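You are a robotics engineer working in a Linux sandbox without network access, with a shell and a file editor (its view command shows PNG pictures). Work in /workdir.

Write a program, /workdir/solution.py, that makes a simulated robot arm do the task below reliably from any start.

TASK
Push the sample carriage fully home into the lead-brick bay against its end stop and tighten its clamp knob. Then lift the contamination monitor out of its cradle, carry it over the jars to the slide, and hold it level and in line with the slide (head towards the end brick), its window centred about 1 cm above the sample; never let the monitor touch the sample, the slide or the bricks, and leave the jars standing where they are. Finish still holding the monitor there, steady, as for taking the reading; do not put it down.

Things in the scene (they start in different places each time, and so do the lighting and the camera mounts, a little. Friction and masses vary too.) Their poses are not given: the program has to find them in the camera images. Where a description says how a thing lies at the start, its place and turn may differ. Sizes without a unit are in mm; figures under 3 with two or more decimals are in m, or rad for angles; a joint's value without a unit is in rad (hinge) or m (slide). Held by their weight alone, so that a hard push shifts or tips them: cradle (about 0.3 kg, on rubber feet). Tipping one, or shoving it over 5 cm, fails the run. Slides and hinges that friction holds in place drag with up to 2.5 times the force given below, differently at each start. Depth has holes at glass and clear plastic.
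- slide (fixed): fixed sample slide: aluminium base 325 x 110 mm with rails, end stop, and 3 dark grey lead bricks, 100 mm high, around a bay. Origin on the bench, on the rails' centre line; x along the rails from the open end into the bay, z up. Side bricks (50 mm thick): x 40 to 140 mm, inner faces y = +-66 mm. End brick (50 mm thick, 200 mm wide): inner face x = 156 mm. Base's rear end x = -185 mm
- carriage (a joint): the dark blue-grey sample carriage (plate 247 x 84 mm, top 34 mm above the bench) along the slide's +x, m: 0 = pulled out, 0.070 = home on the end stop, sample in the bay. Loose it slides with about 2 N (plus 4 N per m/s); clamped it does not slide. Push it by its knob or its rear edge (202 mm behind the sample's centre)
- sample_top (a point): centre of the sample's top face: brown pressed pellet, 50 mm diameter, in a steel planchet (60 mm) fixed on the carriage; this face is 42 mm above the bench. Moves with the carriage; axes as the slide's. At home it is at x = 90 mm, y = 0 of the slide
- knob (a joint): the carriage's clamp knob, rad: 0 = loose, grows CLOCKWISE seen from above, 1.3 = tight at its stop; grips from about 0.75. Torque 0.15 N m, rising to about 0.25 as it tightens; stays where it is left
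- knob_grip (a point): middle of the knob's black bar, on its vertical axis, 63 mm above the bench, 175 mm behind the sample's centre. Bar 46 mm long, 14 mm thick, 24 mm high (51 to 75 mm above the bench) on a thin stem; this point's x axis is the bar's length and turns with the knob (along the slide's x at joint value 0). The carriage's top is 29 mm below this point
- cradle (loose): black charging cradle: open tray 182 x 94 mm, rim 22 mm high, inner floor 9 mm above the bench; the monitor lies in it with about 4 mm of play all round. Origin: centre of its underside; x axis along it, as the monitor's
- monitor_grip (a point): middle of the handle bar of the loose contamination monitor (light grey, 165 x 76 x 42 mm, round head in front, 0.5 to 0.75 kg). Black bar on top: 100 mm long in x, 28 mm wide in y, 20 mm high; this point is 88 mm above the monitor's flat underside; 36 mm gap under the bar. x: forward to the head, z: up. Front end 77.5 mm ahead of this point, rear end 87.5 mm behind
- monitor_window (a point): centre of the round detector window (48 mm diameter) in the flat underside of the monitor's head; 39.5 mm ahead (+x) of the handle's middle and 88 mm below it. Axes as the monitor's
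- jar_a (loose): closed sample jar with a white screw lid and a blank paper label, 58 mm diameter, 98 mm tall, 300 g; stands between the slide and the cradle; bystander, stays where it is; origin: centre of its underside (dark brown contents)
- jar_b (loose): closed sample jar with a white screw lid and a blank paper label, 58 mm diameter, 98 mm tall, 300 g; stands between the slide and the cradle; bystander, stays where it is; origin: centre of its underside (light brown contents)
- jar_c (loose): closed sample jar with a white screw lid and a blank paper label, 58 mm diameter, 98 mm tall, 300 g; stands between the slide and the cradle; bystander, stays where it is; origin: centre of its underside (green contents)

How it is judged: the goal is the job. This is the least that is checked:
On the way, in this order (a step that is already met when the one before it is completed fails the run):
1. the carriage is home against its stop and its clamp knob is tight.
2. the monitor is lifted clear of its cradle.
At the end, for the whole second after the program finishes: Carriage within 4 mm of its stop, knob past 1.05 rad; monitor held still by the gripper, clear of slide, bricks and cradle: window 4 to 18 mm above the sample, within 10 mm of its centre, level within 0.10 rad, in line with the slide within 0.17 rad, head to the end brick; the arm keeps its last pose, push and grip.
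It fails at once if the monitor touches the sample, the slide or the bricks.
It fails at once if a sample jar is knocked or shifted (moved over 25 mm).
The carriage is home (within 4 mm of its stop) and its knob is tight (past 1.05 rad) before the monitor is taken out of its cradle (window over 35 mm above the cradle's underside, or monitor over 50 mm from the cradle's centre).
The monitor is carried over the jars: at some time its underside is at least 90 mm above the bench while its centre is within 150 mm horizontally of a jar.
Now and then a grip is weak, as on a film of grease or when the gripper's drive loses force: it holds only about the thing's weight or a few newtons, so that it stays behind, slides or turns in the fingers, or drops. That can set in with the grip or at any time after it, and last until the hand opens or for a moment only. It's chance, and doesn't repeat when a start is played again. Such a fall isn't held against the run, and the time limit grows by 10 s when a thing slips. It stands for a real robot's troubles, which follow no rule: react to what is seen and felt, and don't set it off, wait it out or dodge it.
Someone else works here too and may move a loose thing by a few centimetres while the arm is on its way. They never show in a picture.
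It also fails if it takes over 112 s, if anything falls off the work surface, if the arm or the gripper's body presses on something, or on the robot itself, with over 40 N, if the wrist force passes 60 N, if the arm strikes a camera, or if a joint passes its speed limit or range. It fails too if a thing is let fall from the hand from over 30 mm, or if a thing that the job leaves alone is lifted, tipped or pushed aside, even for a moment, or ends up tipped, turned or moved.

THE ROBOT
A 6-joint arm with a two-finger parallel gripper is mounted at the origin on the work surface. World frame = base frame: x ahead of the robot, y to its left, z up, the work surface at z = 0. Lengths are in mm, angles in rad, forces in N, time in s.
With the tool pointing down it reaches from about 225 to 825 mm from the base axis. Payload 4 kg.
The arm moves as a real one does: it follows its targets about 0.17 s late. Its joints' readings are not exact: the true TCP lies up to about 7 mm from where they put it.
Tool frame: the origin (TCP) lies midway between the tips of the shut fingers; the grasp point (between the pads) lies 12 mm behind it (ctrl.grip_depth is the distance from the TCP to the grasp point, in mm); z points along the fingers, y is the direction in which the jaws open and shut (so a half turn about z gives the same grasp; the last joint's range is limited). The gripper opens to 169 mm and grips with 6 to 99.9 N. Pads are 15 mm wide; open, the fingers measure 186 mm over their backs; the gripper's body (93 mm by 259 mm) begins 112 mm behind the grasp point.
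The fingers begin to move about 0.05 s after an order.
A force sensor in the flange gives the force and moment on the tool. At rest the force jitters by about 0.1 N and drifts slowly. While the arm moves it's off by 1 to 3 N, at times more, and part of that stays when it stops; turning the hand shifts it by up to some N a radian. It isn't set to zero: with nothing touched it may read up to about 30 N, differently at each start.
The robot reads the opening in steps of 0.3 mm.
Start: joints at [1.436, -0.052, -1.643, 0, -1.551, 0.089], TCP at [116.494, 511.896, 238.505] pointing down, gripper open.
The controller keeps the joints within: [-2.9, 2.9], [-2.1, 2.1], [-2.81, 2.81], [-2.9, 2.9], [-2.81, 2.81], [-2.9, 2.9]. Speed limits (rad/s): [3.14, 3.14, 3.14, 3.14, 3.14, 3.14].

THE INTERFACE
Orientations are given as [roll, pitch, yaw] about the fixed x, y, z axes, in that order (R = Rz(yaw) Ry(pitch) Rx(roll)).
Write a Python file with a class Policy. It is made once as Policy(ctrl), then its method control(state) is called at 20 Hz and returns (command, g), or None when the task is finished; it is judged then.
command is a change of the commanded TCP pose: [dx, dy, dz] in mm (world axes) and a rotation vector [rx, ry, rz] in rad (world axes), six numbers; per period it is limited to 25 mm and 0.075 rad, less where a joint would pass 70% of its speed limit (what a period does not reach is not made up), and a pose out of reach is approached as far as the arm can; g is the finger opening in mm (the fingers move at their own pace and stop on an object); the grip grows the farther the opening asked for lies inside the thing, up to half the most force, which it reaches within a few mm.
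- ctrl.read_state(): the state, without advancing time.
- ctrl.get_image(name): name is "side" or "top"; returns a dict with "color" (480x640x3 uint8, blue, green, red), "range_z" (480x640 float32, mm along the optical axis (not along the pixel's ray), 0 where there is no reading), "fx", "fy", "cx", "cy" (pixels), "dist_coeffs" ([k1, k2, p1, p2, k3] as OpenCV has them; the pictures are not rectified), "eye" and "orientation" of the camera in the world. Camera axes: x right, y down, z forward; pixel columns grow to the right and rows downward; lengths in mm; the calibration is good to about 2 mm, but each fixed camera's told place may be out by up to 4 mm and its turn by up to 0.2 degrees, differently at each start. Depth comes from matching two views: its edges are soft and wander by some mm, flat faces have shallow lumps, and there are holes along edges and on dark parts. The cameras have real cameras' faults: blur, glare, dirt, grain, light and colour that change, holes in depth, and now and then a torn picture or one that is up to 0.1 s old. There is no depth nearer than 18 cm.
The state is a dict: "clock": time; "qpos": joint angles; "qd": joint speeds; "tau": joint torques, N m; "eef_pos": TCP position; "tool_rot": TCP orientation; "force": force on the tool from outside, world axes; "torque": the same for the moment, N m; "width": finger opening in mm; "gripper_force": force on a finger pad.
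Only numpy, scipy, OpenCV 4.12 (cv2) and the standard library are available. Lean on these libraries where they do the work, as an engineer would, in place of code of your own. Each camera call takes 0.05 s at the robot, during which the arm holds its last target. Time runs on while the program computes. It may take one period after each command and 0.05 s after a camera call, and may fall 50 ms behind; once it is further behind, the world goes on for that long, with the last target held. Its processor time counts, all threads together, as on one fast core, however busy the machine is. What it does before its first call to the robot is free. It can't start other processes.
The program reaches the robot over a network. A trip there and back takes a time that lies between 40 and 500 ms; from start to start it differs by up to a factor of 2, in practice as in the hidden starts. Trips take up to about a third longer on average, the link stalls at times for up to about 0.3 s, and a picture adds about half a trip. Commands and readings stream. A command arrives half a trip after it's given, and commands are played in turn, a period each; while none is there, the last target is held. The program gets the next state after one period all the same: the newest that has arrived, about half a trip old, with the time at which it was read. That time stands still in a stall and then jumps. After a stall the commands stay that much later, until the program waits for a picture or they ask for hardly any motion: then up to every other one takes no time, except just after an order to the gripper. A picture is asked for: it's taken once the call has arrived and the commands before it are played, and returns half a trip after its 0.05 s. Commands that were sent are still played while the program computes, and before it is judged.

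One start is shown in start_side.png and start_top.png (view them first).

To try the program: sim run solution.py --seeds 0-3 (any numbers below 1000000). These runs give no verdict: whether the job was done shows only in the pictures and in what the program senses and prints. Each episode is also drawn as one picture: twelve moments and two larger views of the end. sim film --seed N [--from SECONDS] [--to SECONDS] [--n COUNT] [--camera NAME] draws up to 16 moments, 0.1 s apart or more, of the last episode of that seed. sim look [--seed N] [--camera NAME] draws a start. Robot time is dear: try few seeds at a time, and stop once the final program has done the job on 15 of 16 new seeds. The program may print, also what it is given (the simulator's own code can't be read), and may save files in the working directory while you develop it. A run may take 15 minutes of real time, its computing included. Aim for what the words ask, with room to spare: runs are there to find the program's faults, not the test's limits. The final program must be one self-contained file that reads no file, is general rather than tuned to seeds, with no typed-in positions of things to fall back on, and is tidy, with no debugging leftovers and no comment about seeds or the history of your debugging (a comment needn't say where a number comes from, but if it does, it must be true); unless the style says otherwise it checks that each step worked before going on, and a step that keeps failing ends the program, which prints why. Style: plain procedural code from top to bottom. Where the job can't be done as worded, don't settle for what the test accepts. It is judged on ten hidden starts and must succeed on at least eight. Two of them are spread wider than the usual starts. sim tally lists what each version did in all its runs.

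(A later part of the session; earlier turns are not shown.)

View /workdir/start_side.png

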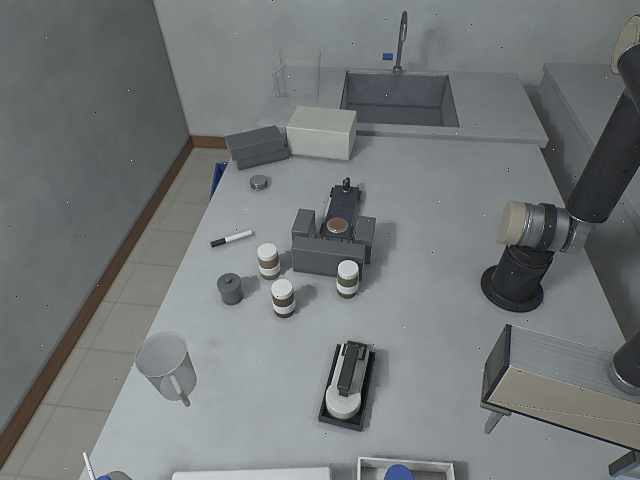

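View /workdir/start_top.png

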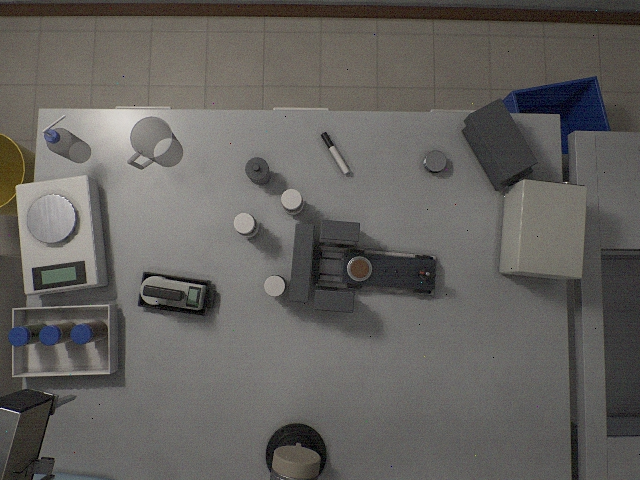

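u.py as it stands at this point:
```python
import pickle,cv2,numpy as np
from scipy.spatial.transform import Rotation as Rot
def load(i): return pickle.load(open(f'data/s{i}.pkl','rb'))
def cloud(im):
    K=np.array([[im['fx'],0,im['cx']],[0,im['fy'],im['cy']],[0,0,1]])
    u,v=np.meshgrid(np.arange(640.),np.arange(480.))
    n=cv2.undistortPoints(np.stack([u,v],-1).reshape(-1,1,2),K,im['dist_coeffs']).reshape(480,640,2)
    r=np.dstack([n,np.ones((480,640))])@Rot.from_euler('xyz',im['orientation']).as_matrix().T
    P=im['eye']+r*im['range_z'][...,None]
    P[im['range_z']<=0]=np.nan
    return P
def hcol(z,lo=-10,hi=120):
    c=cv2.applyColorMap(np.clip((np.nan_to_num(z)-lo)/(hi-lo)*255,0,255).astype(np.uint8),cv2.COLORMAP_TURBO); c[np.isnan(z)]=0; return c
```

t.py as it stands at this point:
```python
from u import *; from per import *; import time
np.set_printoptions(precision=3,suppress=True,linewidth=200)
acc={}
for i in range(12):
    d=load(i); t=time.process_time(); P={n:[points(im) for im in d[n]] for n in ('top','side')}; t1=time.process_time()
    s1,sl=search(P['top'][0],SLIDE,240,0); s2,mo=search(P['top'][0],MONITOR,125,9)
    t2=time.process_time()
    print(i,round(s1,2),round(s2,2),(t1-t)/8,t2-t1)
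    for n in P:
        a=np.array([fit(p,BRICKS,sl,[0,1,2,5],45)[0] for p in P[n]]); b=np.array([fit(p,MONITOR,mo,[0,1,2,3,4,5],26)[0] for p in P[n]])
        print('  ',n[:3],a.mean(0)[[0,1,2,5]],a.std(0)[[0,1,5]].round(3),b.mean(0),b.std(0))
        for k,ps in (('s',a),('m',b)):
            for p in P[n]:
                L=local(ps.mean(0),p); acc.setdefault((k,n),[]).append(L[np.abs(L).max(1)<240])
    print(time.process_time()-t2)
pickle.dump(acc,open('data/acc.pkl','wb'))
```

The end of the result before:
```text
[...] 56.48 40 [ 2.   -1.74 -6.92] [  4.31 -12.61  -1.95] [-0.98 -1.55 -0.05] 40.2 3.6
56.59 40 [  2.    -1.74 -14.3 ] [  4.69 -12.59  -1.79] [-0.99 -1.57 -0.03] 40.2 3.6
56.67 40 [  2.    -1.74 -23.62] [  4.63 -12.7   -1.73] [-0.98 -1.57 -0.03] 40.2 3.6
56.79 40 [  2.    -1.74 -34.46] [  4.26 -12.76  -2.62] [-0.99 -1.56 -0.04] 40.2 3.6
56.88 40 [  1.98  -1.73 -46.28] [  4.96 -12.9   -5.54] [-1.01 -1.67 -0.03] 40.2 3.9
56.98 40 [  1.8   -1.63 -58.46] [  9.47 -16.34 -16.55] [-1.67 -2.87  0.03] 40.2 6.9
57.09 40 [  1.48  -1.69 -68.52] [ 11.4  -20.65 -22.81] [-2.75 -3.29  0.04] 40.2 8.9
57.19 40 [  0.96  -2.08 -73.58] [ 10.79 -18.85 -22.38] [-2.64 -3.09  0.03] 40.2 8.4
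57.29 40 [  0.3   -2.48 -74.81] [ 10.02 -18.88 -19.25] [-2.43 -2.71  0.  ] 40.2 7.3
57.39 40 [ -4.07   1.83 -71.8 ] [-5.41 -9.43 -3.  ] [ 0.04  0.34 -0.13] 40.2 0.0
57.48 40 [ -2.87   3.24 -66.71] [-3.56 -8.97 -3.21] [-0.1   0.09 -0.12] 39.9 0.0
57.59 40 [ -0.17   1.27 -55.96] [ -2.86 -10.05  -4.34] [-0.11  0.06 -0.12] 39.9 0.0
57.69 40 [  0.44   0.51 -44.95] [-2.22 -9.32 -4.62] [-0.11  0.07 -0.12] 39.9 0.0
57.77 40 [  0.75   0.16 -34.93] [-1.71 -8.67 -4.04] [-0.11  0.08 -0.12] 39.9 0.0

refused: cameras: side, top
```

```bash
cd /workdir; cat > solution.py <<'E'
"""Push the sample carriage home, clamp it, and hold the contamination monitor over the sample.

Lengths are in mm, angles in rad. A pose is [x, y, z, roll, pitch, yaw]; the hand's pose is
that of the TCP, with roll = pitch = 0 when the fingers point straight down.

The side camera sees under the hand, so its view is the reference: the monitor is placed
relative to the slide as that one camera sees both, and its calibration error cancels.
Steps that take time are generators that yield one command per control period; job() is
the main sequence.
"""
from types import SimpleNamespace

import cv2
import numpy as np
from scipy.optimize import least_squares
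from scipy.spatial.transform import Rotation

PERIOD = 0.05
TRIES = 3

SAMPLE_HOME_X = 90.0        # in the slide's frame
SAMPLE_Z = 42.0
KNOB_BEHIND_SAMPLE = 175.0
KNOB_TOP_Z = 75.0
KNOB_TIGHT = 1.3
KNOB_THICKNESS = 14.0
HANDLE_WIDTH = 28.0
WINDOW_X = 39.5             # in the monitor's frame: origin on its underside, below the handle's middle
READING_GAP = 10.5

KNOB_TCP_Z = 58.0           # keeps the fingertips above the collar under the knob's bar
HANDLE_TCP = np.array([0.0, 0.0, 75.0])     # in the monitor's frame
CARRY_Z = 130.0             # of the monitor's underside; jars and bricks reach 100
TRAVEL_Z = 170.0            # of the empty hand
FIRM_GRIP = 25.0            # N on a pad

AREA = np.array([[100.0, -650.0], [900.0, 650.0]])      # corners of the searched part of the bench
CELL = 5.0


class GiveUp(Exception):
    """A step keeps failing."""


class GripAlarm(Exception):
    """The hold on the monitor is in doubt."""


# ---------------------------------------------------------------- geometry

def wrap(angle):
    return (angle + np.pi) % (2 * np.pi) - np.pi


def rotation(pose):
    return Rotation.from_euler("xyz", pose[3:])


def to_world(pose, points):
    return rotation(pose).apply(points) + pose[:3]


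def to_local(pose, points):
    return rotation(pose).apply(points - pose[:3], inverse=True)


def compose(pose, local):
    return np.r_[to_world(pose, local[:3]), (rotation(pose) * rotation(local)).as_euler("xyz")]


def relative(pose, other):
    return np.r_[to_local(pose, other[:3]), (rotation(pose).inv() * rotation(other)).as_euler("xyz")]


def shifted(pose, x=0.0, y=0.0, z=0.0, yaw=0.0):
    return pose + [x, y, z, 0.0, 0.0, yaw]


def at_height(pose, z):
    return shifted(pose, z=z - pose[2])


def box(x0, x1, y0, y1, z0, z1):
    return np.array([x0 + x1, y0 + y1, z0 + z1]) / 2, np.array([x1 - x0, y1 - y0, z1 - z0]) / 2


def cylinder(x, radius, z0, z1):
    return np.array([x, 0.0, (z0 + z1) / 2]), np.array([radius, (z1 - z0) / 2])


BRICKS = [box(40, 140, 66, 116, 0, 100), box(40, 140, -116, -66, 0, 100), box(156, 206, -100, 100, 0, 100)]
SLIDE = BRICKS + [box(-150, 65, -42, 42, 0, 34)]
HANDLE = [box(-50, 50, -14, 14, 78, 98)]
BODY = [box(-87.5, WINDOW_X, -33, 33, 0, 42), cylinder(WINDOW_X, 38, 0, 42)]
MONITOR = BODY + HANDLE + [box(27, 43, -8, 8, 42, 78), box(-43, -27, -8, 8, 42, 78)]


def distance(model, points):
    """Signed distance of points from a union of boxes and upright cylinders."""
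    each = []
    for centre, half in model:
        q = points - centre
        if len(half) == 2:
            q = np.column_stack([np.hypot(q[:, 0], q[:, 1]), q[:, 2]])
        q = np.abs(q) - half
        each.append(np.linalg.norm(np.maximum(q, 0), axis=1) + np.minimum(q.max(axis=1), 0))
    return np.min(each, axis=0)


# ---------------------------------------------------------------- seeing

def intrinsics(image):
    return np.array([[image["fx"], 0, image["cx"]], [0, image["fy"], image["cy"]], [0, 0, 1]])


def camera_pose(image):
    return np.r_[image["eye"], image["orientation"]]


def look(bot, name):
    """Take a picture and add to it the point cloud over the bench, levelled and without the hand."""
    image = bot.ctrl.get_image(name)
    bot.state = bot.ctrl.read_state()
    depth, eye = image["range_z"].ravel(), image["eye"]
    if name not in bot.rays:
        pixels = np.indices(image["range_z"].shape, np.float32)[::-1].reshape(2, -1).T
        flat = cv2.undistortPoints(pixels[:, None].copy(), intrinsics(image), image["dist_coeffs"])[:, 0]
        bot.rays[name] = rotation(camera_pose(image)).apply(np.c_[flat, np.ones(len(flat))])
    cloud = eye + bot.rays[name] * depth[:, None]
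    x, y, z = cloud.T
    cloud = cloud[(depth > 0) & (z > -30) & (z < 300)
                  & (x > AREA[0, 0]) & (x < AREA[1, 0]) & (y > AREA[0, 1]) & (y < AREA[1, 1])]

    terms, heights, bench = np.c_[cloud[::10, :2], np.ones(len(cloud[::10]))], cloud[::10, 2], np.zeros(3)
    for gate in (20, 10, 6):
        near = np.abs(heights - terms @ bench) < gate
        bench = np.linalg.lstsq(terms[near], heights[near], rcond=None)[0]
    error = cloud[:, :2] @ bench[:2] + bench[2]
    cloud = eye + (cloud - eye) * (eye[2] / (eye[2] - error))[:, None]

    x, y, z = to_local(bot.pose - bot.offset, cloud).T
    fingers = (np.abs(x) < 18) & (np.abs(y) < bot.state["width"] / 2 + 35) & (z > -8)
    housing = (np.abs(x) < 70) & (np.abs(y) < 150) & (z > 60)
    image["cloud"] = cloud[~fingers & ~housing]
    return image


def height_map(cloud):
    """Highest point in each cell of AREA; NaN where nothing was seen."""
    heights = np.full(((AREA[1] - AREA[0]) / CELL).astype(int) + 1, -np.inf)
    cells = np.clip(np.round((cloud[:, :2] - AREA[0]) / CELL).astype(int), 0, np.array(heights.shape) - 1)
    np.maximum.at(heights, tuple(cells.T), cloud[:, 2])
    return np.where(np.isinf(heights), np.nan, heights)


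def height_bands(heights):
    return np.dstack([heights < 16, (heights > 22) & (heights < 62), (heights > 80) & (heights < 116)]).astype(np.float32)


def search(cloud, model, radius, base_z, near=None):
    """Coarse pose of an upright model standing at base_z, by template matching in the height map."""
    n = int(radius / CELL)
    grid = (np.indices((2 * n + 1, 2 * n + 1)).reshape(2, -1).T - n) * CELL
    outline = np.array([distance([part], np.c_[grid, np.full(len(grid), part[0][2])]) for part in model])
    tops = np.array([centre[2] + half[-1] for centre, half in model])
    heights = np.where(outline <= 0, tops[:, None], 0.0).max(axis=0)
    gap = outline.min(axis=0)
    heights[((gap > 0) & (gap < 15)) | (gap > 30)] = np.nan
    template = height_bands(heights.reshape(2 * n + 1, -1))
    template /= template.sum(axis=(0, 1))

    seen = cv2.copyMakeBorder(height_bands(height_map(cloud) - base_z), n, n, n, n, cv2.BORDER_CONSTANT)
    corner = np.zeros(2, int)
    if near is not None:
        corner = np.maximum(((near[:2] - 80 - AREA[0]) / CELL).astype(int), 0)
        size = int(160 / CELL) + 2 * n + 1
        seen = seen[corner[0]:corner[0] + size, corner[1]:corner[1] + size]
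    matches = []
    for degrees in range(0, 360, 8):
        turned = cv2.warpAffine(template, cv2.getRotationMatrix2D((n, n), degrees, 1), template.shape[:2])
        _, score, _, (column, row) = cv2.minMaxLoc(cv2.matchTemplate(seen, turned, cv2.TM_CCORR))
        matches.append((score, row, column, degrees))
    _, row, column, degrees = max(matches)
    return np.r_[AREA[0] + CELL * (corner + [row, column]), base_z, 0.0, 0.0, wrap(np.radians(degrees))]


def fit(cloud, model, guess, free):
    """Refine the `free` entries of a pose so that the model's surface meets the cloud."""
    pose = guess.copy()
    cloud = cloud[np.abs(cloud[:, :2] - pose[:2]).max(axis=1) < 250]
    for gate in (16, 7):
        local = to_local(pose, cloud)
        near = cloud[(np.abs(distance(model, local)) < gate) & (local[:, 2] > 22)]
        near = near[::len(near) // 2000 + 1]
        if len(near) < 50:
            break

        def residuals(values):
            pose[free] = values
            return distance(model, to_local(pose, near))

        pose[free] = least_squares(residuals, pose[free], loss="soft_l1", f_scale=2.0, ftol=1e-4, max_nfev=20,
                                   x_scale=np.array([1, 1, 1, 0.01, 0.01, 0.01])[free]).x
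    return pose


def support(cloud, model, pose):
    """How many points lie on the model's surface."""
    local = to_local(pose, cloud[np.abs(cloud[:, :2] - pose[:2]).max(axis=1) < 250])
    return int(np.sum((np.abs(distance(model, local)) < 3.5) & (local[:, 2] > 22)))


def find_slide(images):
    """The slide's pose in each camera's view."""
    coarse = search(np.vstack([image["cloud"] for image in images["top"]]), SLIDE, 240, 0.0)
    poses = {}
    for name, shots in images.items():
        fits = [fit(image["cloud"], BRICKS, coarse, [0, 1, 2, 5]) for image in shots]
        poses[name] = np.median(fits, axis=0)
        if min(max(support(image["cloud"], [brick], poses[name]) for image in shots) for brick in BRICKS) < 150:
            return None
    if np.linalg.norm(poses["top"][:3] - poses["side"][:3]) > 25:
        return None
    poses["top"][5] = poses["side"][5] = (poses["top"][5] + poses["side"][5]) / 2
    return poses


def is_monitor(cloud, pose):
    """True if both handle and body are seen at this pose, with nothing much sticking out of them."""
    local = to_local(pose, cloud[np.abs(cloud[:, :2] - pose[:2]).max(axis=1) < 120])
    over = local[(np.abs(local[:, 0] + 5) < 78) & (np.abs(local[:, 1]) < 28) & (local[:, 2] < 110)]
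    return (support(cloud, HANDLE, pose) > 60 and support(cloud, BODY, pose) > 200
            and np.mean(np.abs(distance(MONITOR, over)) < 5) > 0.6)


def find_monitor(cloud, base_heights, near=None):
    """Pose of the monitor lying handle up on a surface at about one of base_heights, or None."""
    for base_z in base_heights:
        coarse = search(cloud, MONITOR, 125, base_z, near)
        both_ways = [fit(cloud, MONITOR, shifted(coarse, yaw=turn), [0, 1, 2, 3, 4, 5]) for turn in (0, np.pi)]
        pose = max(both_ways, key=lambda candidate: support(cloud, MONITOR, candidate))
        if np.abs(pose[3:5]).max() < 0.08:
            pose = fit(cloud, MONITOR, pose * [1, 1, 1, 0, 0, 1], [0, 1, 2, 5])
        if np.abs(pose[3:5]).max() < 0.5 and is_monitor(cloud, pose):
            return pose
    return None


def redness(images, slide, xs, ys, z):
    """How red the pictures are on a grid at height z in the slide's frame; rows go with xs."""
    grid = np.stack(np.meshgrid(xs, ys, [z], indexing="ij"), axis=-1).reshape(-1, 3)
    image = images[0]
    pixels = cv2.projectPoints(to_local(camera_pose(image), to_world(slide, grid)), np.zeros(3), np.zeros(3),
                               intrinsics(image), image["dist_coeffs"])[0]
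    pixels = pixels.reshape(len(xs), len(ys), 2).astype(np.float32)
    colour = np.mean([cv2.remap(shot["color"], pixels, None, cv2.INTER_LINEAR) for shot in images], axis=0)
    blue, green, red = colour.astype(np.float32).transpose(2, 0, 1)
    return (2 * red - green - blue) / (red + green + blue + 30)


def read_carriage(bot, slide):
    """From the top camera: how far the carriage is from home, and the knob's angle."""
    for _ in range(TRIES):
        images = [look(bot, "top") for _ in range(2)]
        xs, ys = np.arange(-30.0, 140.0), np.arange(-42.0, 43.0)
        disc = (np.hypot(*(np.indices((69, 69)) - 34)) < 25).astype(np.float32)
        match = cv2.matchTemplate(redness(images, slide, xs, ys, SAMPLE_Z), disc, cv2.TM_CCOEFF_NORMED)
        _, score, _, (column, row) = cv2.minMaxLoc(match)
        sample_x, sample_y = xs[row + 34], ys[column + 34]

        around = np.arange(-24.0, 24.5, 0.5)
        red = redness(images, slide, sample_x - KNOB_BEHIND_SAMPLE + around, sample_y + around, KNOB_TOP_Z)
        red = cv2.GaussianBlur(red, (0, 0), 4)
        angles, radii = np.arange(-0.3, 1.7, 0.01), np.arange(11.0, 19.0)
        rows, columns = 48 + 2 * np.outer(np.cos(angles), radii), 48 - 2 * np.outer(np.sin(angles), radii)
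        pointer = cv2.remap(red, columns.astype(np.float32), rows.astype(np.float32), cv2.INTER_LINEAR).mean(axis=1)
        if score > 0.6 and pointer.max() - np.median(red) > 0.06:
            return SAMPLE_HOME_X - sample_x, float(np.clip(angles[pointer.argmax()], 0, KNOB_TIGHT))
    raise GiveUp("cannot see the sample and the knob's red pointer")


def clear_patch(heights, near):
    """The middle of a patch of bare bench within easy reach, as close as may be to `near`."""
    seen = cv2.morphologyEx(np.isfinite(heights).astype(np.uint8), cv2.MORPH_CLOSE, np.ones((5, 5), np.uint8))
    bare = seen & ~(heights > 14)
    room = cv2.distanceTransform(np.pad(bare, 1), cv2.DIST_L2, 5)[1:-1, 1:-1].ravel() * CELL
    places = AREA[0] + CELL * np.indices(heights.shape).reshape(2, -1).T
    reach = np.linalg.norm(places, axis=1)
    merit = np.minimum(room, 135) - 0.05 * np.linalg.norm(places - near, axis=1)
    merit[(reach < 330) | (reach > 720) | (room < 105)] = -np.inf
    if np.isinf(merit.max()):
        raise GiveUp("no room on the bench to take a new grip on the monitor")
    return places[merit.argmax()]


# ---------------------------------------------------------------- moving

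def hand_reading(state):
    down = Rotation.from_euler("xyz", state["tool_rot"]) * Rotation.from_euler("x", np.pi)
    return np.r_[state["eef_pos"], down.as_euler("xyz")]


def wrist_angle(pose):
    """The last joint's angle, roughly, for a hand that points down."""
    return wrap(np.arctan2(pose[1], pose[0]) + 0.09 - pose[5])


def unwound(pose):
    """The same pose with the yaw chosen so that the last joint gets there without passing its limit."""
    return np.r_[pose[:5], np.arctan2(pose[1], pose[0]) + 0.09 - wrist_angle(pose)]


def best_half_turn(poses):
    """0 or pi: the way round for the hand that keeps the last joint farthest from its limits."""
    return min((0.0, np.pi), key=lambda turn: max(abs(wrist_angle(shifted(pose, yaw=turn))) for pose in poses))


def holds(state, width):
    return abs(state["width"] - width) < 3.5 and state["gripper_force"] > FIRM_GRIP


def step(bot, pose):
    turn = (rotation(pose) * rotation(bot.pose).inv()).as_rotvec()
    command = np.r_[pose[:3] - bot.pose[:3], turn]
    bot.pose = pose
    yield command, bot.opening
    if bot.watch_grip and not holds(bot.state, HANDLE_WIDTH):
        raise GripAlarm


def wait(bot, seconds):
    for _ in range(round(seconds / PERIOD)):
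        yield from step(bot, bot.pose)


def settle(bot):
    """Wait out the link's delay, then until the readings show arm and fingers at rest."""
    yield from wait(bot, 0.6)
    for _ in range(12):
        before = bot.state
        yield from wait(bot, 0.2)
        now = bot.state
        if (now["clock"] - before["clock"] > 0.1 and abs(now["width"] - before["width"]) < 0.5
                and np.linalg.norm(now["eef_pos"] - before["eef_pos"]) < 0.4 and np.abs(now["qd"]).max() < 0.03):
            return


def ramp(seconds):
    """Fractions from 0 to 1, one per period, with a soft start and stop."""
    count = int(max(seconds, 0.4) / PERIOD)
    return (1 - np.cos(np.pi * np.arange(1, count + 1) / count)) / 2


def move(bot, goal, speed):
    """Go to `goal` in a straight line at a mean speed of at most `speed` mm/s."""
    start = bot.pose
    change = unwound(goal) - start
    for fraction in ramp(max(np.linalg.norm(change[:3]) / speed, np.abs(change[3:]).max() / 0.7)):
        yield from step(bot, start + fraction * change)


def travel(bot, goal):
    """Take the empty hand over everything on the bench to a place above `goal`."""
    height = max(TRAVEL_Z, goal[2] + 60, bot.pose[2])
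    if bot.pose[2] < height - 5:
        yield from move(bot, at_height(bot.pose, height), 130)
    yield from move(bot, at_height(goal, height), 230)


def take_up_reading(bot):
    """At rest and touching nothing, the arm is where it was told to be: renew the record of that."""
    yield from settle(bot)
    bot.pose = unwound(hand_reading(bot.state))


def yield_sideways(bot):
    """Move the target to where the gripped thing holds the hand, which takes the side load off."""
    x, y = bot.state["eef_pos"][:2] - bot.pose[:2]
    yield from move(bot, shifted(bot.pose, x, y), 30)


def set_fingers(bot, opening):
    bot.opening = opening
    yield from wait(bot, 0.3)
    yield from settle(bot)


# ---------------------------------------------------------------- the carriage and its knob

def push_to_stop(bot, forward, distance_left):
    """Push the gripped knob along `forward` until the hand no longer follows its target."""
    yield from move(bot, shifted(bot.pose, *(forward * (distance_left + 4))), 35)
    yield from settle(bot)
    for _ in range(4):
        before = bot.state["eef_pos"][:2]
        yield from move(bot, shifted(bot.pose, *(forward * 4)), 15)
        yield from settle(bot)
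        if not holds(bot.state, KNOB_THICKNESS):
            return False
        if (bot.state["eef_pos"][:2] - before) @ forward < 1.5:
            return True
    return False


def turn_knob(bot, clockwise, preload):
    """Turn the gripped knob; the hand follows it round its axis, its target leading by `preload`."""
    start, anchor = bot.pose, bot.state["eef_pos"][:2]
    for fraction in ramp(abs(clockwise) / 0.45):
        target = anchor + np.clip(bot.state["eef_pos"][:2] - anchor, -14, 14) + preload
        xy = bot.pose[:2] + 0.15 * (target - bot.pose[:2])
        yield from step(bot, np.r_[xy, start[2:5], start[5] - clockwise * fraction])
    yield from settle(bot)


def work_knob(bot, slide, distance_left, angle):
    """With the knob gripped, push the carriage home and tighten. Returns the knob's axis as felt, or None."""
    forward = np.array([np.cos(slide[5]), np.sin(slide[5])])
    idle_torque = bot.state["torque"][2]
    yield from set_fingers(bot, 0.0)
    if not holds(bot.state, KNOB_THICKNESS):
        return None
    yield from yield_sideways(bot)
    if angle > 0.5:
        yield from turn_knob(bot, 0.2 - angle, np.zeros(2))
        angle = 0.2
    if not (yield from push_to_stop(bot, forward, distance_left)):
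        return None
    loose = hand_reading(bot.state)

    turn = KNOB_TIGHT + 0.05 - angle
    for _ in range(TRIES):
        yield from turn_knob(bot, turn, 3.5 * forward)
        angle, turn = angle + turn, 0.05
        if not holds(bot.state, KNOB_THICKNESS):
            return None
        if bot.state["torque"][2] - idle_torque > 0.8:
            break
    tight = hand_reading(bot.state)
    yield from turn_knob(bot, KNOB_TIGHT + 0.02 - angle, np.zeros(2))

    # The axis lies in the mid-plane of the jaws, both before and after the turn.
    jaws = np.array([[-np.sin(pose[5]), np.cos(pose[5])] for pose in (loose, tight)])
    return np.linalg.solve(jaws, [jaws[0] @ loose[:2], jaws[1] @ tight[:2]])


def clamp_carriage(bot, slides, monitor):
    """Get the carriage home and its knob tight, and confirm it from above. Ends over the monitor."""
    knob_home_x = SAMPLE_HOME_X - KNOB_BEHIND_SAMPLE
    slide = slides["side"]
    distance_left, angle = read_carriage(bot, slides["top"])
    for _ in range(TRIES):
        print(f"carriage {distance_left:.0f} mm from home, knob at {angle:.2f} rad")
        grasp = compose(slide, np.array([knob_home_x - distance_left, 0, KNOB_TCP_Z, 0, 0, -angle])) + bot.offset
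        grasp[5] += best_half_turn([shifted(grasp, yaw=angle - turned) for turned in (0.0, 0.7, 1.45)])
        bot.opening = 54.0
        yield from travel(bot, grasp)
        yield from move(bot, at_height(grasp, KNOB_TOP_Z + 30), 150)
        yield from take_up_reading(bot)
        yield from move(bot, grasp, 60)
        yield from settle(bot)

        axis = yield from work_knob(bot, slide, distance_left, angle)
        yield from set_fingers(bot, 54.0)
        yield from travel(bot, handle_grasp(bot, monitor, slide))
        distance_left, angle = read_carriage(bot, slides["top"])
        if axis is not None and abs(distance_left) < 6 and angle > KNOB_TIGHT - 0.17:
            bot.offset[:2] = np.clip(axis - to_world(slide, [knob_home_x, 0, 0])[:2], -15, 15)
            print("carriage home, knob tight")
            return
    raise GiveUp("could not get the carriage home and its knob tight")


# ---------------------------------------------------------------- the monitor

def reading_pose(slide):
    return compose(slide, np.array([SAMPLE_HOME_X - WINDOW_X, 0, SAMPLE_Z + READING_GAP, 0, 0, 0]))


def handle_grasp(bot, monitor, slide):
    """The hand's pose on the handle, the way round that also suits the reading."""
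    turn = best_half_turn([monitor, reading_pose(slide)])
    return compose(monitor, np.r_[HANDLE_TCP, 0, 0, turn]) + bot.offset


def locate_monitor(bot):
    """Find the monitor wherever it lies: on the bench, in its cradle, or on top of something."""
    for _ in range(TRIES):
        side, top = look(bot, "side")["cloud"], look(bot, "top")["cloud"]
        for cloud in (side, top):
            monitor = find_monitor(cloud, (6, 36, 66, 96))
            if monitor is not None:
                return monitor
    raise GiveUp("cannot find the monitor lying handle up")


def grip_monitor(bot, monitor, slide):
    """Grip the handle, after seeing from close above that it is still there. Returns the monitor's pose, or None."""
    bot.opening = 70.0
    grasp = handle_grasp(bot, monitor, slide)
    if np.linalg.norm(grasp[:2] - bot.pose[:2]) > 25:
        yield from travel(bot, grasp)
    for _ in range(2 * TRIES):
        yield from move(bot, compose(grasp, np.array([0, 0, 50.0, 0, 0, 0])), 100)
        yield from wait(bot, 0.3)
        seen = find_monitor(look(bot, "side")["cloud"], [monitor[2]], near=monitor)
        if seen is None:
            continue
        unmoved = np.linalg.norm(seen[:3] - monitor[:3]) < 5 and abs(wrap(seen[5] - monitor[5])) < 0.1
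        monitor, grasp = seen, handle_grasp(bot, seen, slide)
        if unmoved:
            break
    else:
        return None
    yield from move(bot, grasp, 60)
    yield from wait(bot, 0.3)
    bot.opening = HANDLE_WIDTH + 14
    yield from wait(bot, 0.3)
    yield from set_fingers(bot, 10.0)
    if not holds(bot.state, HANDLE_WIDTH):
        return None
    yield from yield_sideways(bot)
    return monitor


def see_in_hand(bot, in_hand):
    """The held monitor's pose as the side camera sees it, or None. `in_hand` is where it should be."""
    cloud = look(bot, "side")["cloud"]
    expected = compose(bot.pose - bot.offset, in_hand)
    pose = fit(cloud, MONITOR, expected, [0, 1, 2, 4])
    if not is_monitor(cloud, pose) or abs(pose[4] - expected[4]) > 0.1 or abs(pose[2] - expected[2]) > 6:
        pivot = to_world(expected, HANDLE_TCP)
        for tilt in (-0.25, 0.0, 0.25):
            guess = expected + [0, 0, 0, 0, tilt, 0]
            guess[:3] += pivot - to_world(guess, HANDLE_TCP) - [0, 0, 10]
            guess = fit(cloud, MONITOR, guess, [0, 1, 2, 4])
            pose = max(pose, guess, key=lambda candidate: support(cloud, MONITOR, candidate))
    return pose if is_monitor(cloud, pose) else None


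def check_hold(bot, in_hand, looks):
    """Mean pose of the held monitor over some pictures; raises GripAlarm if it has slipped."""
    yield from wait(bot, 0.4)
    good, doubtful = [], 0
    while len(good) < looks:
        pose = see_in_hand(bot, in_hand)
        slip = None if pose is None else relative(compose(bot.pose - bot.offset, in_hand), pose)
        if slip is not None and np.hypot(*slip[:2]) < 15 and abs(slip[2]) < 5 and abs(slip[4]) < 0.06:
            good.append(pose)
        else:
            doubtful += 1
        if doubtful == 2 or not holds(bot.state, HANDLE_WIDTH):
            raise GripAlarm
    return np.mean(good, axis=0)


def hand_for(bot, monitor_goal, in_hand):
    """The hand's pose that brings the held monitor to `monitor_goal`."""
    return compose(monitor_goal, relative(in_hand, np.zeros(6))) + bot.offset


def rise_to_carry(bot, in_hand):
    underside = compose(bot.pose, in_hand)[2]
    if underside < CARRY_Z - 2:
        yield from move(bot, shifted(bot.pose, z=CARRY_Z - underside), 70)


def carry_to_sample(bot, slide, in_hand):
    """Lift the monitor, carry it over the jars and lower it into the bay until the camera agrees."""
    goal = reading_pose(slide)
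    window_goal = to_world(goal, [WINDOW_X, 0, 0])
    yield from rise_to_carry(bot, in_hand)
    yield from check_hold(bot, in_hand, 1)
    height = max(CARRY_Z, compose(bot.pose, in_hand)[2])
    yield from move(bot, hand_for(bot, at_height(goal, height), in_hand), 170)

    error = window_goal - to_world((yield from check_hold(bot, in_hand, 2)), [WINDOW_X, 0, 0])
    yield from move(bot, shifted(bot.pose, *error[:2]), 30)
    yield from move(bot, shifted(bot.pose, z=error[2]), 50)
    for _ in range(TRIES):
        error = window_goal - to_world((yield from check_hold(bot, in_hand, 2)), [WINDOW_X, 0, 0])
        if np.hypot(*error[:2]) < 3.5 and abs(error[2]) < 2:
            yield from wait(bot, 0.3)
            print(f"window {READING_GAP - error[2]:.1f} mm above the sample, {np.hypot(*error[:2]):.1f} mm off centre")
            return
        yield from move(bot, shifted(bot.pose, *np.clip(error, [-6, -6, -3], 6)), 15)
    raise GiveUp("the monitor's window will not settle over the sample")


def deliver(bot, slide, in_hand):
    """True once the monitor is held over the sample, False if it needs a new grip."""
    for _ in range(TRIES):
        try:
            bot.watch_grip = True
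            yield from carry_to_sample(bot, slide, in_hand)
            return True
        except GripAlarm:
            bot.watch_grip = False
        try:
            yield from check_hold(bot, in_hand, 1)
        except GripAlarm:
            break
    return False


def put_aside(bot, in_hand, picked_at, heights):
    """Set a badly held monitor down level: back where it came from if still over that, else on bare bench."""
    if bot.state["width"] < HANDLE_WIDTH - 8:
        return
    seen = see_in_hand(bot, in_hand)
    clearance = 15.0 if seen is None else 2.0
    if seen is not None:
        in_hand = relative(bot.pose - bot.offset, seen)
    monitor = compose(bot.pose - bot.offset, in_hand)
    if np.linalg.norm(monitor[:2] - picked_at[:2]) < 25 and picked_at[2] < 13:
        rest = picked_at
    else:
        rest = np.r_[clear_patch(heights, monitor[:2]), 0.0, 0.0, 0.0, monitor[5]]
        rest[5] += np.arctan2(rest[1], rest[0]) - np.arctan2(monitor[1], monitor[0])
        yield from rise_to_carry(bot, in_hand)
    for height in (max(compose(bot.pose, in_hand)[2], rest[2] + clearance), rest[2] + 35, rest[2] + clearance):
        if bot.state["width"] < HANDLE_WIDTH - 8:
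            return
        if height < compose(bot.pose, in_hand)[2] + 1:
            yield from move(bot, hand_for(bot, at_height(rest, height), in_hand), 110 if height > rest[2] + 20 else 35)
    yield from wait(bot, 0.3)


def present_monitor(bot, slide, monitor, heights):
    """Take the monitor to the sample, with a new grip whenever it slips or drops."""
    for _ in range(TRIES + 1):
        picked_at = yield from grip_monitor(bot, monitor, slide)
        if picked_at is not None:
            in_hand = relative(bot.pose - bot.offset, picked_at)
            in_hand = np.r_[in_hand[0], 0.0, in_hand[2], 0.0, 0.0, np.pi * round(in_hand[5] / np.pi)]
            if (yield from deliver(bot, slide, in_hand)):
                return
            print("the monitor slipped in the fingers")
            yield from put_aside(bot, in_hand, picked_at, heights)
        yield from set_fingers(bot, 70.0)
        yield from move(bot, np.r_[bot.pose[:2], max(bot.pose[2] + 40, TRAVEL_Z), 0.0, 0.0, bot.pose[5]], 100)
        monitor = locate_monitor(bot)
    raise GiveUp("could not keep a firm hold on the monitor")


# ---------------------------------------------------------------- the job

def survey(bot):
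    """The slide's pose for each camera, the monitor's pose and a height map of the bench."""
    for _ in range(TRIES):
        images = {name: [look(bot, name) for _ in range(3)] for name in ("top", "side")}
        slides = find_slide(images)
        monitor = find_monitor(images["side"][-1]["cloud"], [9])
        if monitor is None:
            monitor = find_monitor(images["top"][-1]["cloud"], [9])
        if slides is not None and monitor is not None:
            maps = [height_map(image["cloud"]) for image in images["top"]]
            return slides, monitor, np.fmin.reduce(maps)
    raise GiveUp("cannot find the slide and the monitor")


def job(bot):
    slides, monitor, heights = survey(bot)
    # Until the knob has been felt, the arm aims halfway between what the two cameras say.
    bot.offset[:2] = (slides["top"][:2] - slides["side"][:2]) / 2
    yield from clamp_carriage(bot, slides, monitor)
    yield from present_monitor(bot, slides["side"], monitor, heights)


class Policy:
    def __init__(self, ctrl):
        state = ctrl.read_state()
        self.bot = SimpleNamespace(
            ctrl=ctrl, state=state, rays={}, watch_grip=False,
            pose=unwound(hand_reading(state)),      # the commanded pose of the hand
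            opening=state["width"],                 # the commanded finger opening
            offset=np.zeros(6))                     # a place by the arm's readings, less the same by the side camera
        self.steps = job(self.bot)

    def control(self, state):
        self.bot.state = state
        try:
            return next(self.steps, None)
        except GiveUp as reason:
            print(f"stopped: {reason}")
            return None
E
cat > t.py <<'E'
from u import load; from solution import *; import time
np.set_printoptions(precision=3,suppress=True,linewidth=200)
class C:
    def __init__(s,i): s.d=load(i); s.k=0
    def read_state(s): return s.d['st']
    def get_image(s,n): s.k+=1; return dict(s.d[n][s.k%4])
for i in range(12):
    bot=Policy(C(i)).bot; t=time.process_time()
    sl,m,h=survey(bot); t=time.process_time()-t
    print(i,round(t,1),sl['top'],sl['side'],m,read_carriage(bot,sl['top']),read_carriage(bot,sl['top']),read_carriage(bot,sl['side']) if 0 else '',clear_patch(h,sl['top'][:2]))
    for n in ('side','top'):
        c=look(bot,n)['cloud']; co=search(c,MONITOR,125,9); b=[fit(c,MONITOR,shifted(co,yaw=t),list(range(6))) for t in (0,np.pi)]
        s=[support(c,MONITOR,p) for p in b]; p=b[np.argmax(s)]
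        local=to_local(p,c); over = local[(np.abs(local[:, 0] + 5) < 78) & (np.abs(local[:, 1]) < 28) & (local[:, 2] < 110)]
        print('    ',n,s,p,support(c,HANDLE,p),support(c,BODY,p),np.mean(abs(distance(MONITOR,over))<5).round(2),[support(c,[k],sl[n]) for k in BRICKS], 'false:',find_monitor(c[np.linalg.norm(c[:,:2]-p[:2],axis=1)>110],(6,36,66,96)))
E
python3 t.py
```

```text
0 1.5 [496.83  181.539  -0.297   0.      0.      1.327] [489.024 180.483  -0.429   0.      0.      1.327] [ 448.151 -168.405   10.435   -0.       0.       2.136] (np.float64(70.0), 0.18000000000000044) (np.float64(70.0), 0.18000000000000044)  [295. 155.]
     side [901, 771] [ 447.429 -168.861    9.926    0.008    0.012    2.118] 220 611 0.92 [1289, 1262, 3452] false: None
     top [946, 882] [ 451.825 -168.211    9.978    0.042    0.01     2.123] 262 678 0.77 [678, 734, 1640] false: None
1 1.4 [ 583.22  -229.431   -0.487    0.       0.       1.791] [ 582.825 -234.327   -0.694    0.       0.       1.791] [523.855 361.472   9.1     0.      0.      1.264] (np.float64(44.0), 0.11000000000000038) (np.float64(44.0), 0.11000000000000038)  [ 420. -355.]
     side [2008, 1810] [522.613 360.683   9.049   0.026   0.008   1.265] 542 1392 0.93 [431, 358, 1718] false: None
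     top [961, 916] [521.033 367.056   9.257  -0.018   0.059   1.294] 270 676 0.79 [629, 582, 954] false: None
2 1.4 [ 439.378 -192.51    -0.305    0.       0.       1.613] [ 438.13  -190.822    0.259    0.       0.       1.613] [392.905 348.478   9.916   0.      0.      1.347] (np.float64(52.0), 0.1300000000000004) (np.float64(52.0), 0.1300000000000004)  [ 625. -275.]
     side [2045, 1768] [392.666 348.976   9.61    0.005   0.001   1.348] 612 1383 0.91 [401, 395, 2118] false: None
     top [989, 929] [394.441 346.934   9.998  -0.022   0.017   1.334] 292 681 0.77 [593, 607, 1085] false: None
3 1.6 [611.796 165.071  -1.217   0.      0.      1.361] [612.258 166.953  -0.498   0.      0.      1.361] [ 647.282 -180.151    8.51     0.       0.       1.3  ] (np.float64(48.0), 0.2500000000000005) (np.float64(48.0), 0.2500000000000005)  [380. 200.]
     side [742, 656] [ 644.919 -180.74     8.313    0.032    0.017    1.316] 150 544 0.89 [1311, 1221, 3197] false: None
     top [917, 892] [ 641.82  -184.323   10.182    0.003    0.047    1.331] 261 638 0.76 [634, 725, 1412] false: None
4 1.7 [ 567.034 -312.967    0.038    0.       0.       1.459] [ 567.141 -311.349   -1.175    0.       0.       1.459] [549.548 296.497   9.721   0.      0.      0.887] (np.float64(39.0), 0.2800000000000005) (np.float64(39.0), 0.2800000000000005)  [ 370. -380.]
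     side [1828, 1732] [549.843 296.695   9.875   0.009   0.024   0.873] 488 1277 0.93 [477, 341, 1560] false: None
     top [984, 946] [550.786 297.563  10.034  -0.023   0.025   0.851] 292 687 0.76 [590, 701, 1175] false: None
5 1.6 [485.975 192.699  -0.386   0.      0.      1.377] [485.52  195.844  -0.647   0.      0.      1.377] [ 550.986 -322.66     8.943   -0.       0.       0.699] (np.float64(50.0), 0.0) (np.float64(51.0), 0.0)  [250. 220.]
     side [730, 644] [ 550.777 -324.701    9.797   -0.033    0.017    0.689] 167 497 0.88 [1139, 1134, 3174] false: None
     top [949, 896] [ 547.997 -329.7      9.53     0.02     0.03     0.674] 294 639 0.76 [684, 667, 1378] false: None
6 1.9 [ 595.303 -292.755   -0.824    0.       0.       1.435] [ 598.318 -288.747   -0.296    0.       0.       1.435] [430.847 309.334   9.161  -0.      0.      2.016] (np.float64(55.0), 0.1500000000000004) (np.float64(55.0), 0.1500000000000004)  [ 400. -355.]
     side [1707, 1534] [431.424 308.276   9.44    0.007   0.015   2.018] 445 1186 0.9 [497, 454, 1733] false: None
     top [1010, 934] [427.456 305.981   9.634   0.035   0.025   2.05 ] 298 699 0.78 [674, 776, 1087] false: None
7 1.7 [ 614.014 -214.186   -0.667    0.       0.       1.705] [ 610.704 -203.864   -1.228    0.       0.       1.705] [572.92  219.007   9.029   0.      0.      1.628] (np.float64(42.0), 0.2800000000000005) (np.float64(42.0), 0.2800000000000005)  [ 440. -320.]
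     side [1376, 1208] [572.361 218.608   9.34    0.003   0.005   1.621] 368 949 0.9 [399, 423, 1741] false: None
     top [736, 735] [578.385 213.996   9.124   0.027   0.042   1.579] 285 449 0.8 [530, 629, 1045] false: None
8 1.6 [636.401 181.832  -1.103   0.      0.      1.509] [637.224 184.224  -0.173   0.      0.      1.509] [ 508.695 -200.87     9.363    0.      -0.       1.398] (np.float64(41.0), 0.23000000000000048) (np.float64(41.0), 0.2400000000000005)  [385. 245.]
     side [701, 643] [ 507.688 -199.52     8.662    0.033   -0.023    1.366] 171 467 0.9 [1293, 1293, 3427] false: None
     top [894, 811] [ 509.468 -204.052   10.005    0.033    0.011    1.412] 264 623 0.69 [710, 716, 1637] false: None
9 1.7 [507.897 299.09   -0.339   0.      0.      1.716] [504.704 294.883   0.052   0.      0.      1.716] [ 546.239 -336.147   10.261    0.      -0.       1.325] (np.float64(65.0), 0.18000000000000044) (np.float64(65.0), 0.18000000000000044)  [340. 190.]
     side [612, 504] [ 545.41  -336.793   10.657    0.014    0.014    1.282] 120 435 0.89 [1335, 1336, 3917] false: None
     top [977, 930] [ 550.623 -332.157   10.049   -0.022    0.035    1.301] 294 658 0.78 [711, 804, 1608] false: None
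10 1.5 [529.936 167.648  -0.721   0.      0.      1.325] [539.114 166.864   0.063   0.      0.      1.325] [ 548.552 -291.567    8.163   -0.       0.       0.801] (np.float64(62.0), 0.1500000000000004) (np.float64(62.0), 0.1500000000000004)  [335. 135.]
     side [818, 724] [ 549.152 -292.827    8.986   -0.024    0.038    0.803] 186 551 0.9 [1187, 1129, 3023] false: None
     top [891, 841] [ 540.745 -292.421    9.131   -0.043    0.035    0.814] 299 582 0.75 [606, 668, 1502] false: None
11 1.7 [590.265 168.016  -0.629   0.      0.      1.393] [586.617 172.344  -0.033   0.      0.      1.393] [ 507.189 -262.223    9.153   -0.       0.       1.836] (np.float64(49.0), 0.23000000000000048) (np.float64(49.0), 0.2400000000000005)  [360. 175.]
     side [556, 636] [ 508.227 -264.568    8.948   -0.029    0.011    1.841] 153 433 0.9 [1205, 1134, 3038] false: None
     top [846, 784] [ 508.942 -270.128   10.558    0.016    0.013    1.904] 262 573 0.71 [602, 711, 1537] false: None
```

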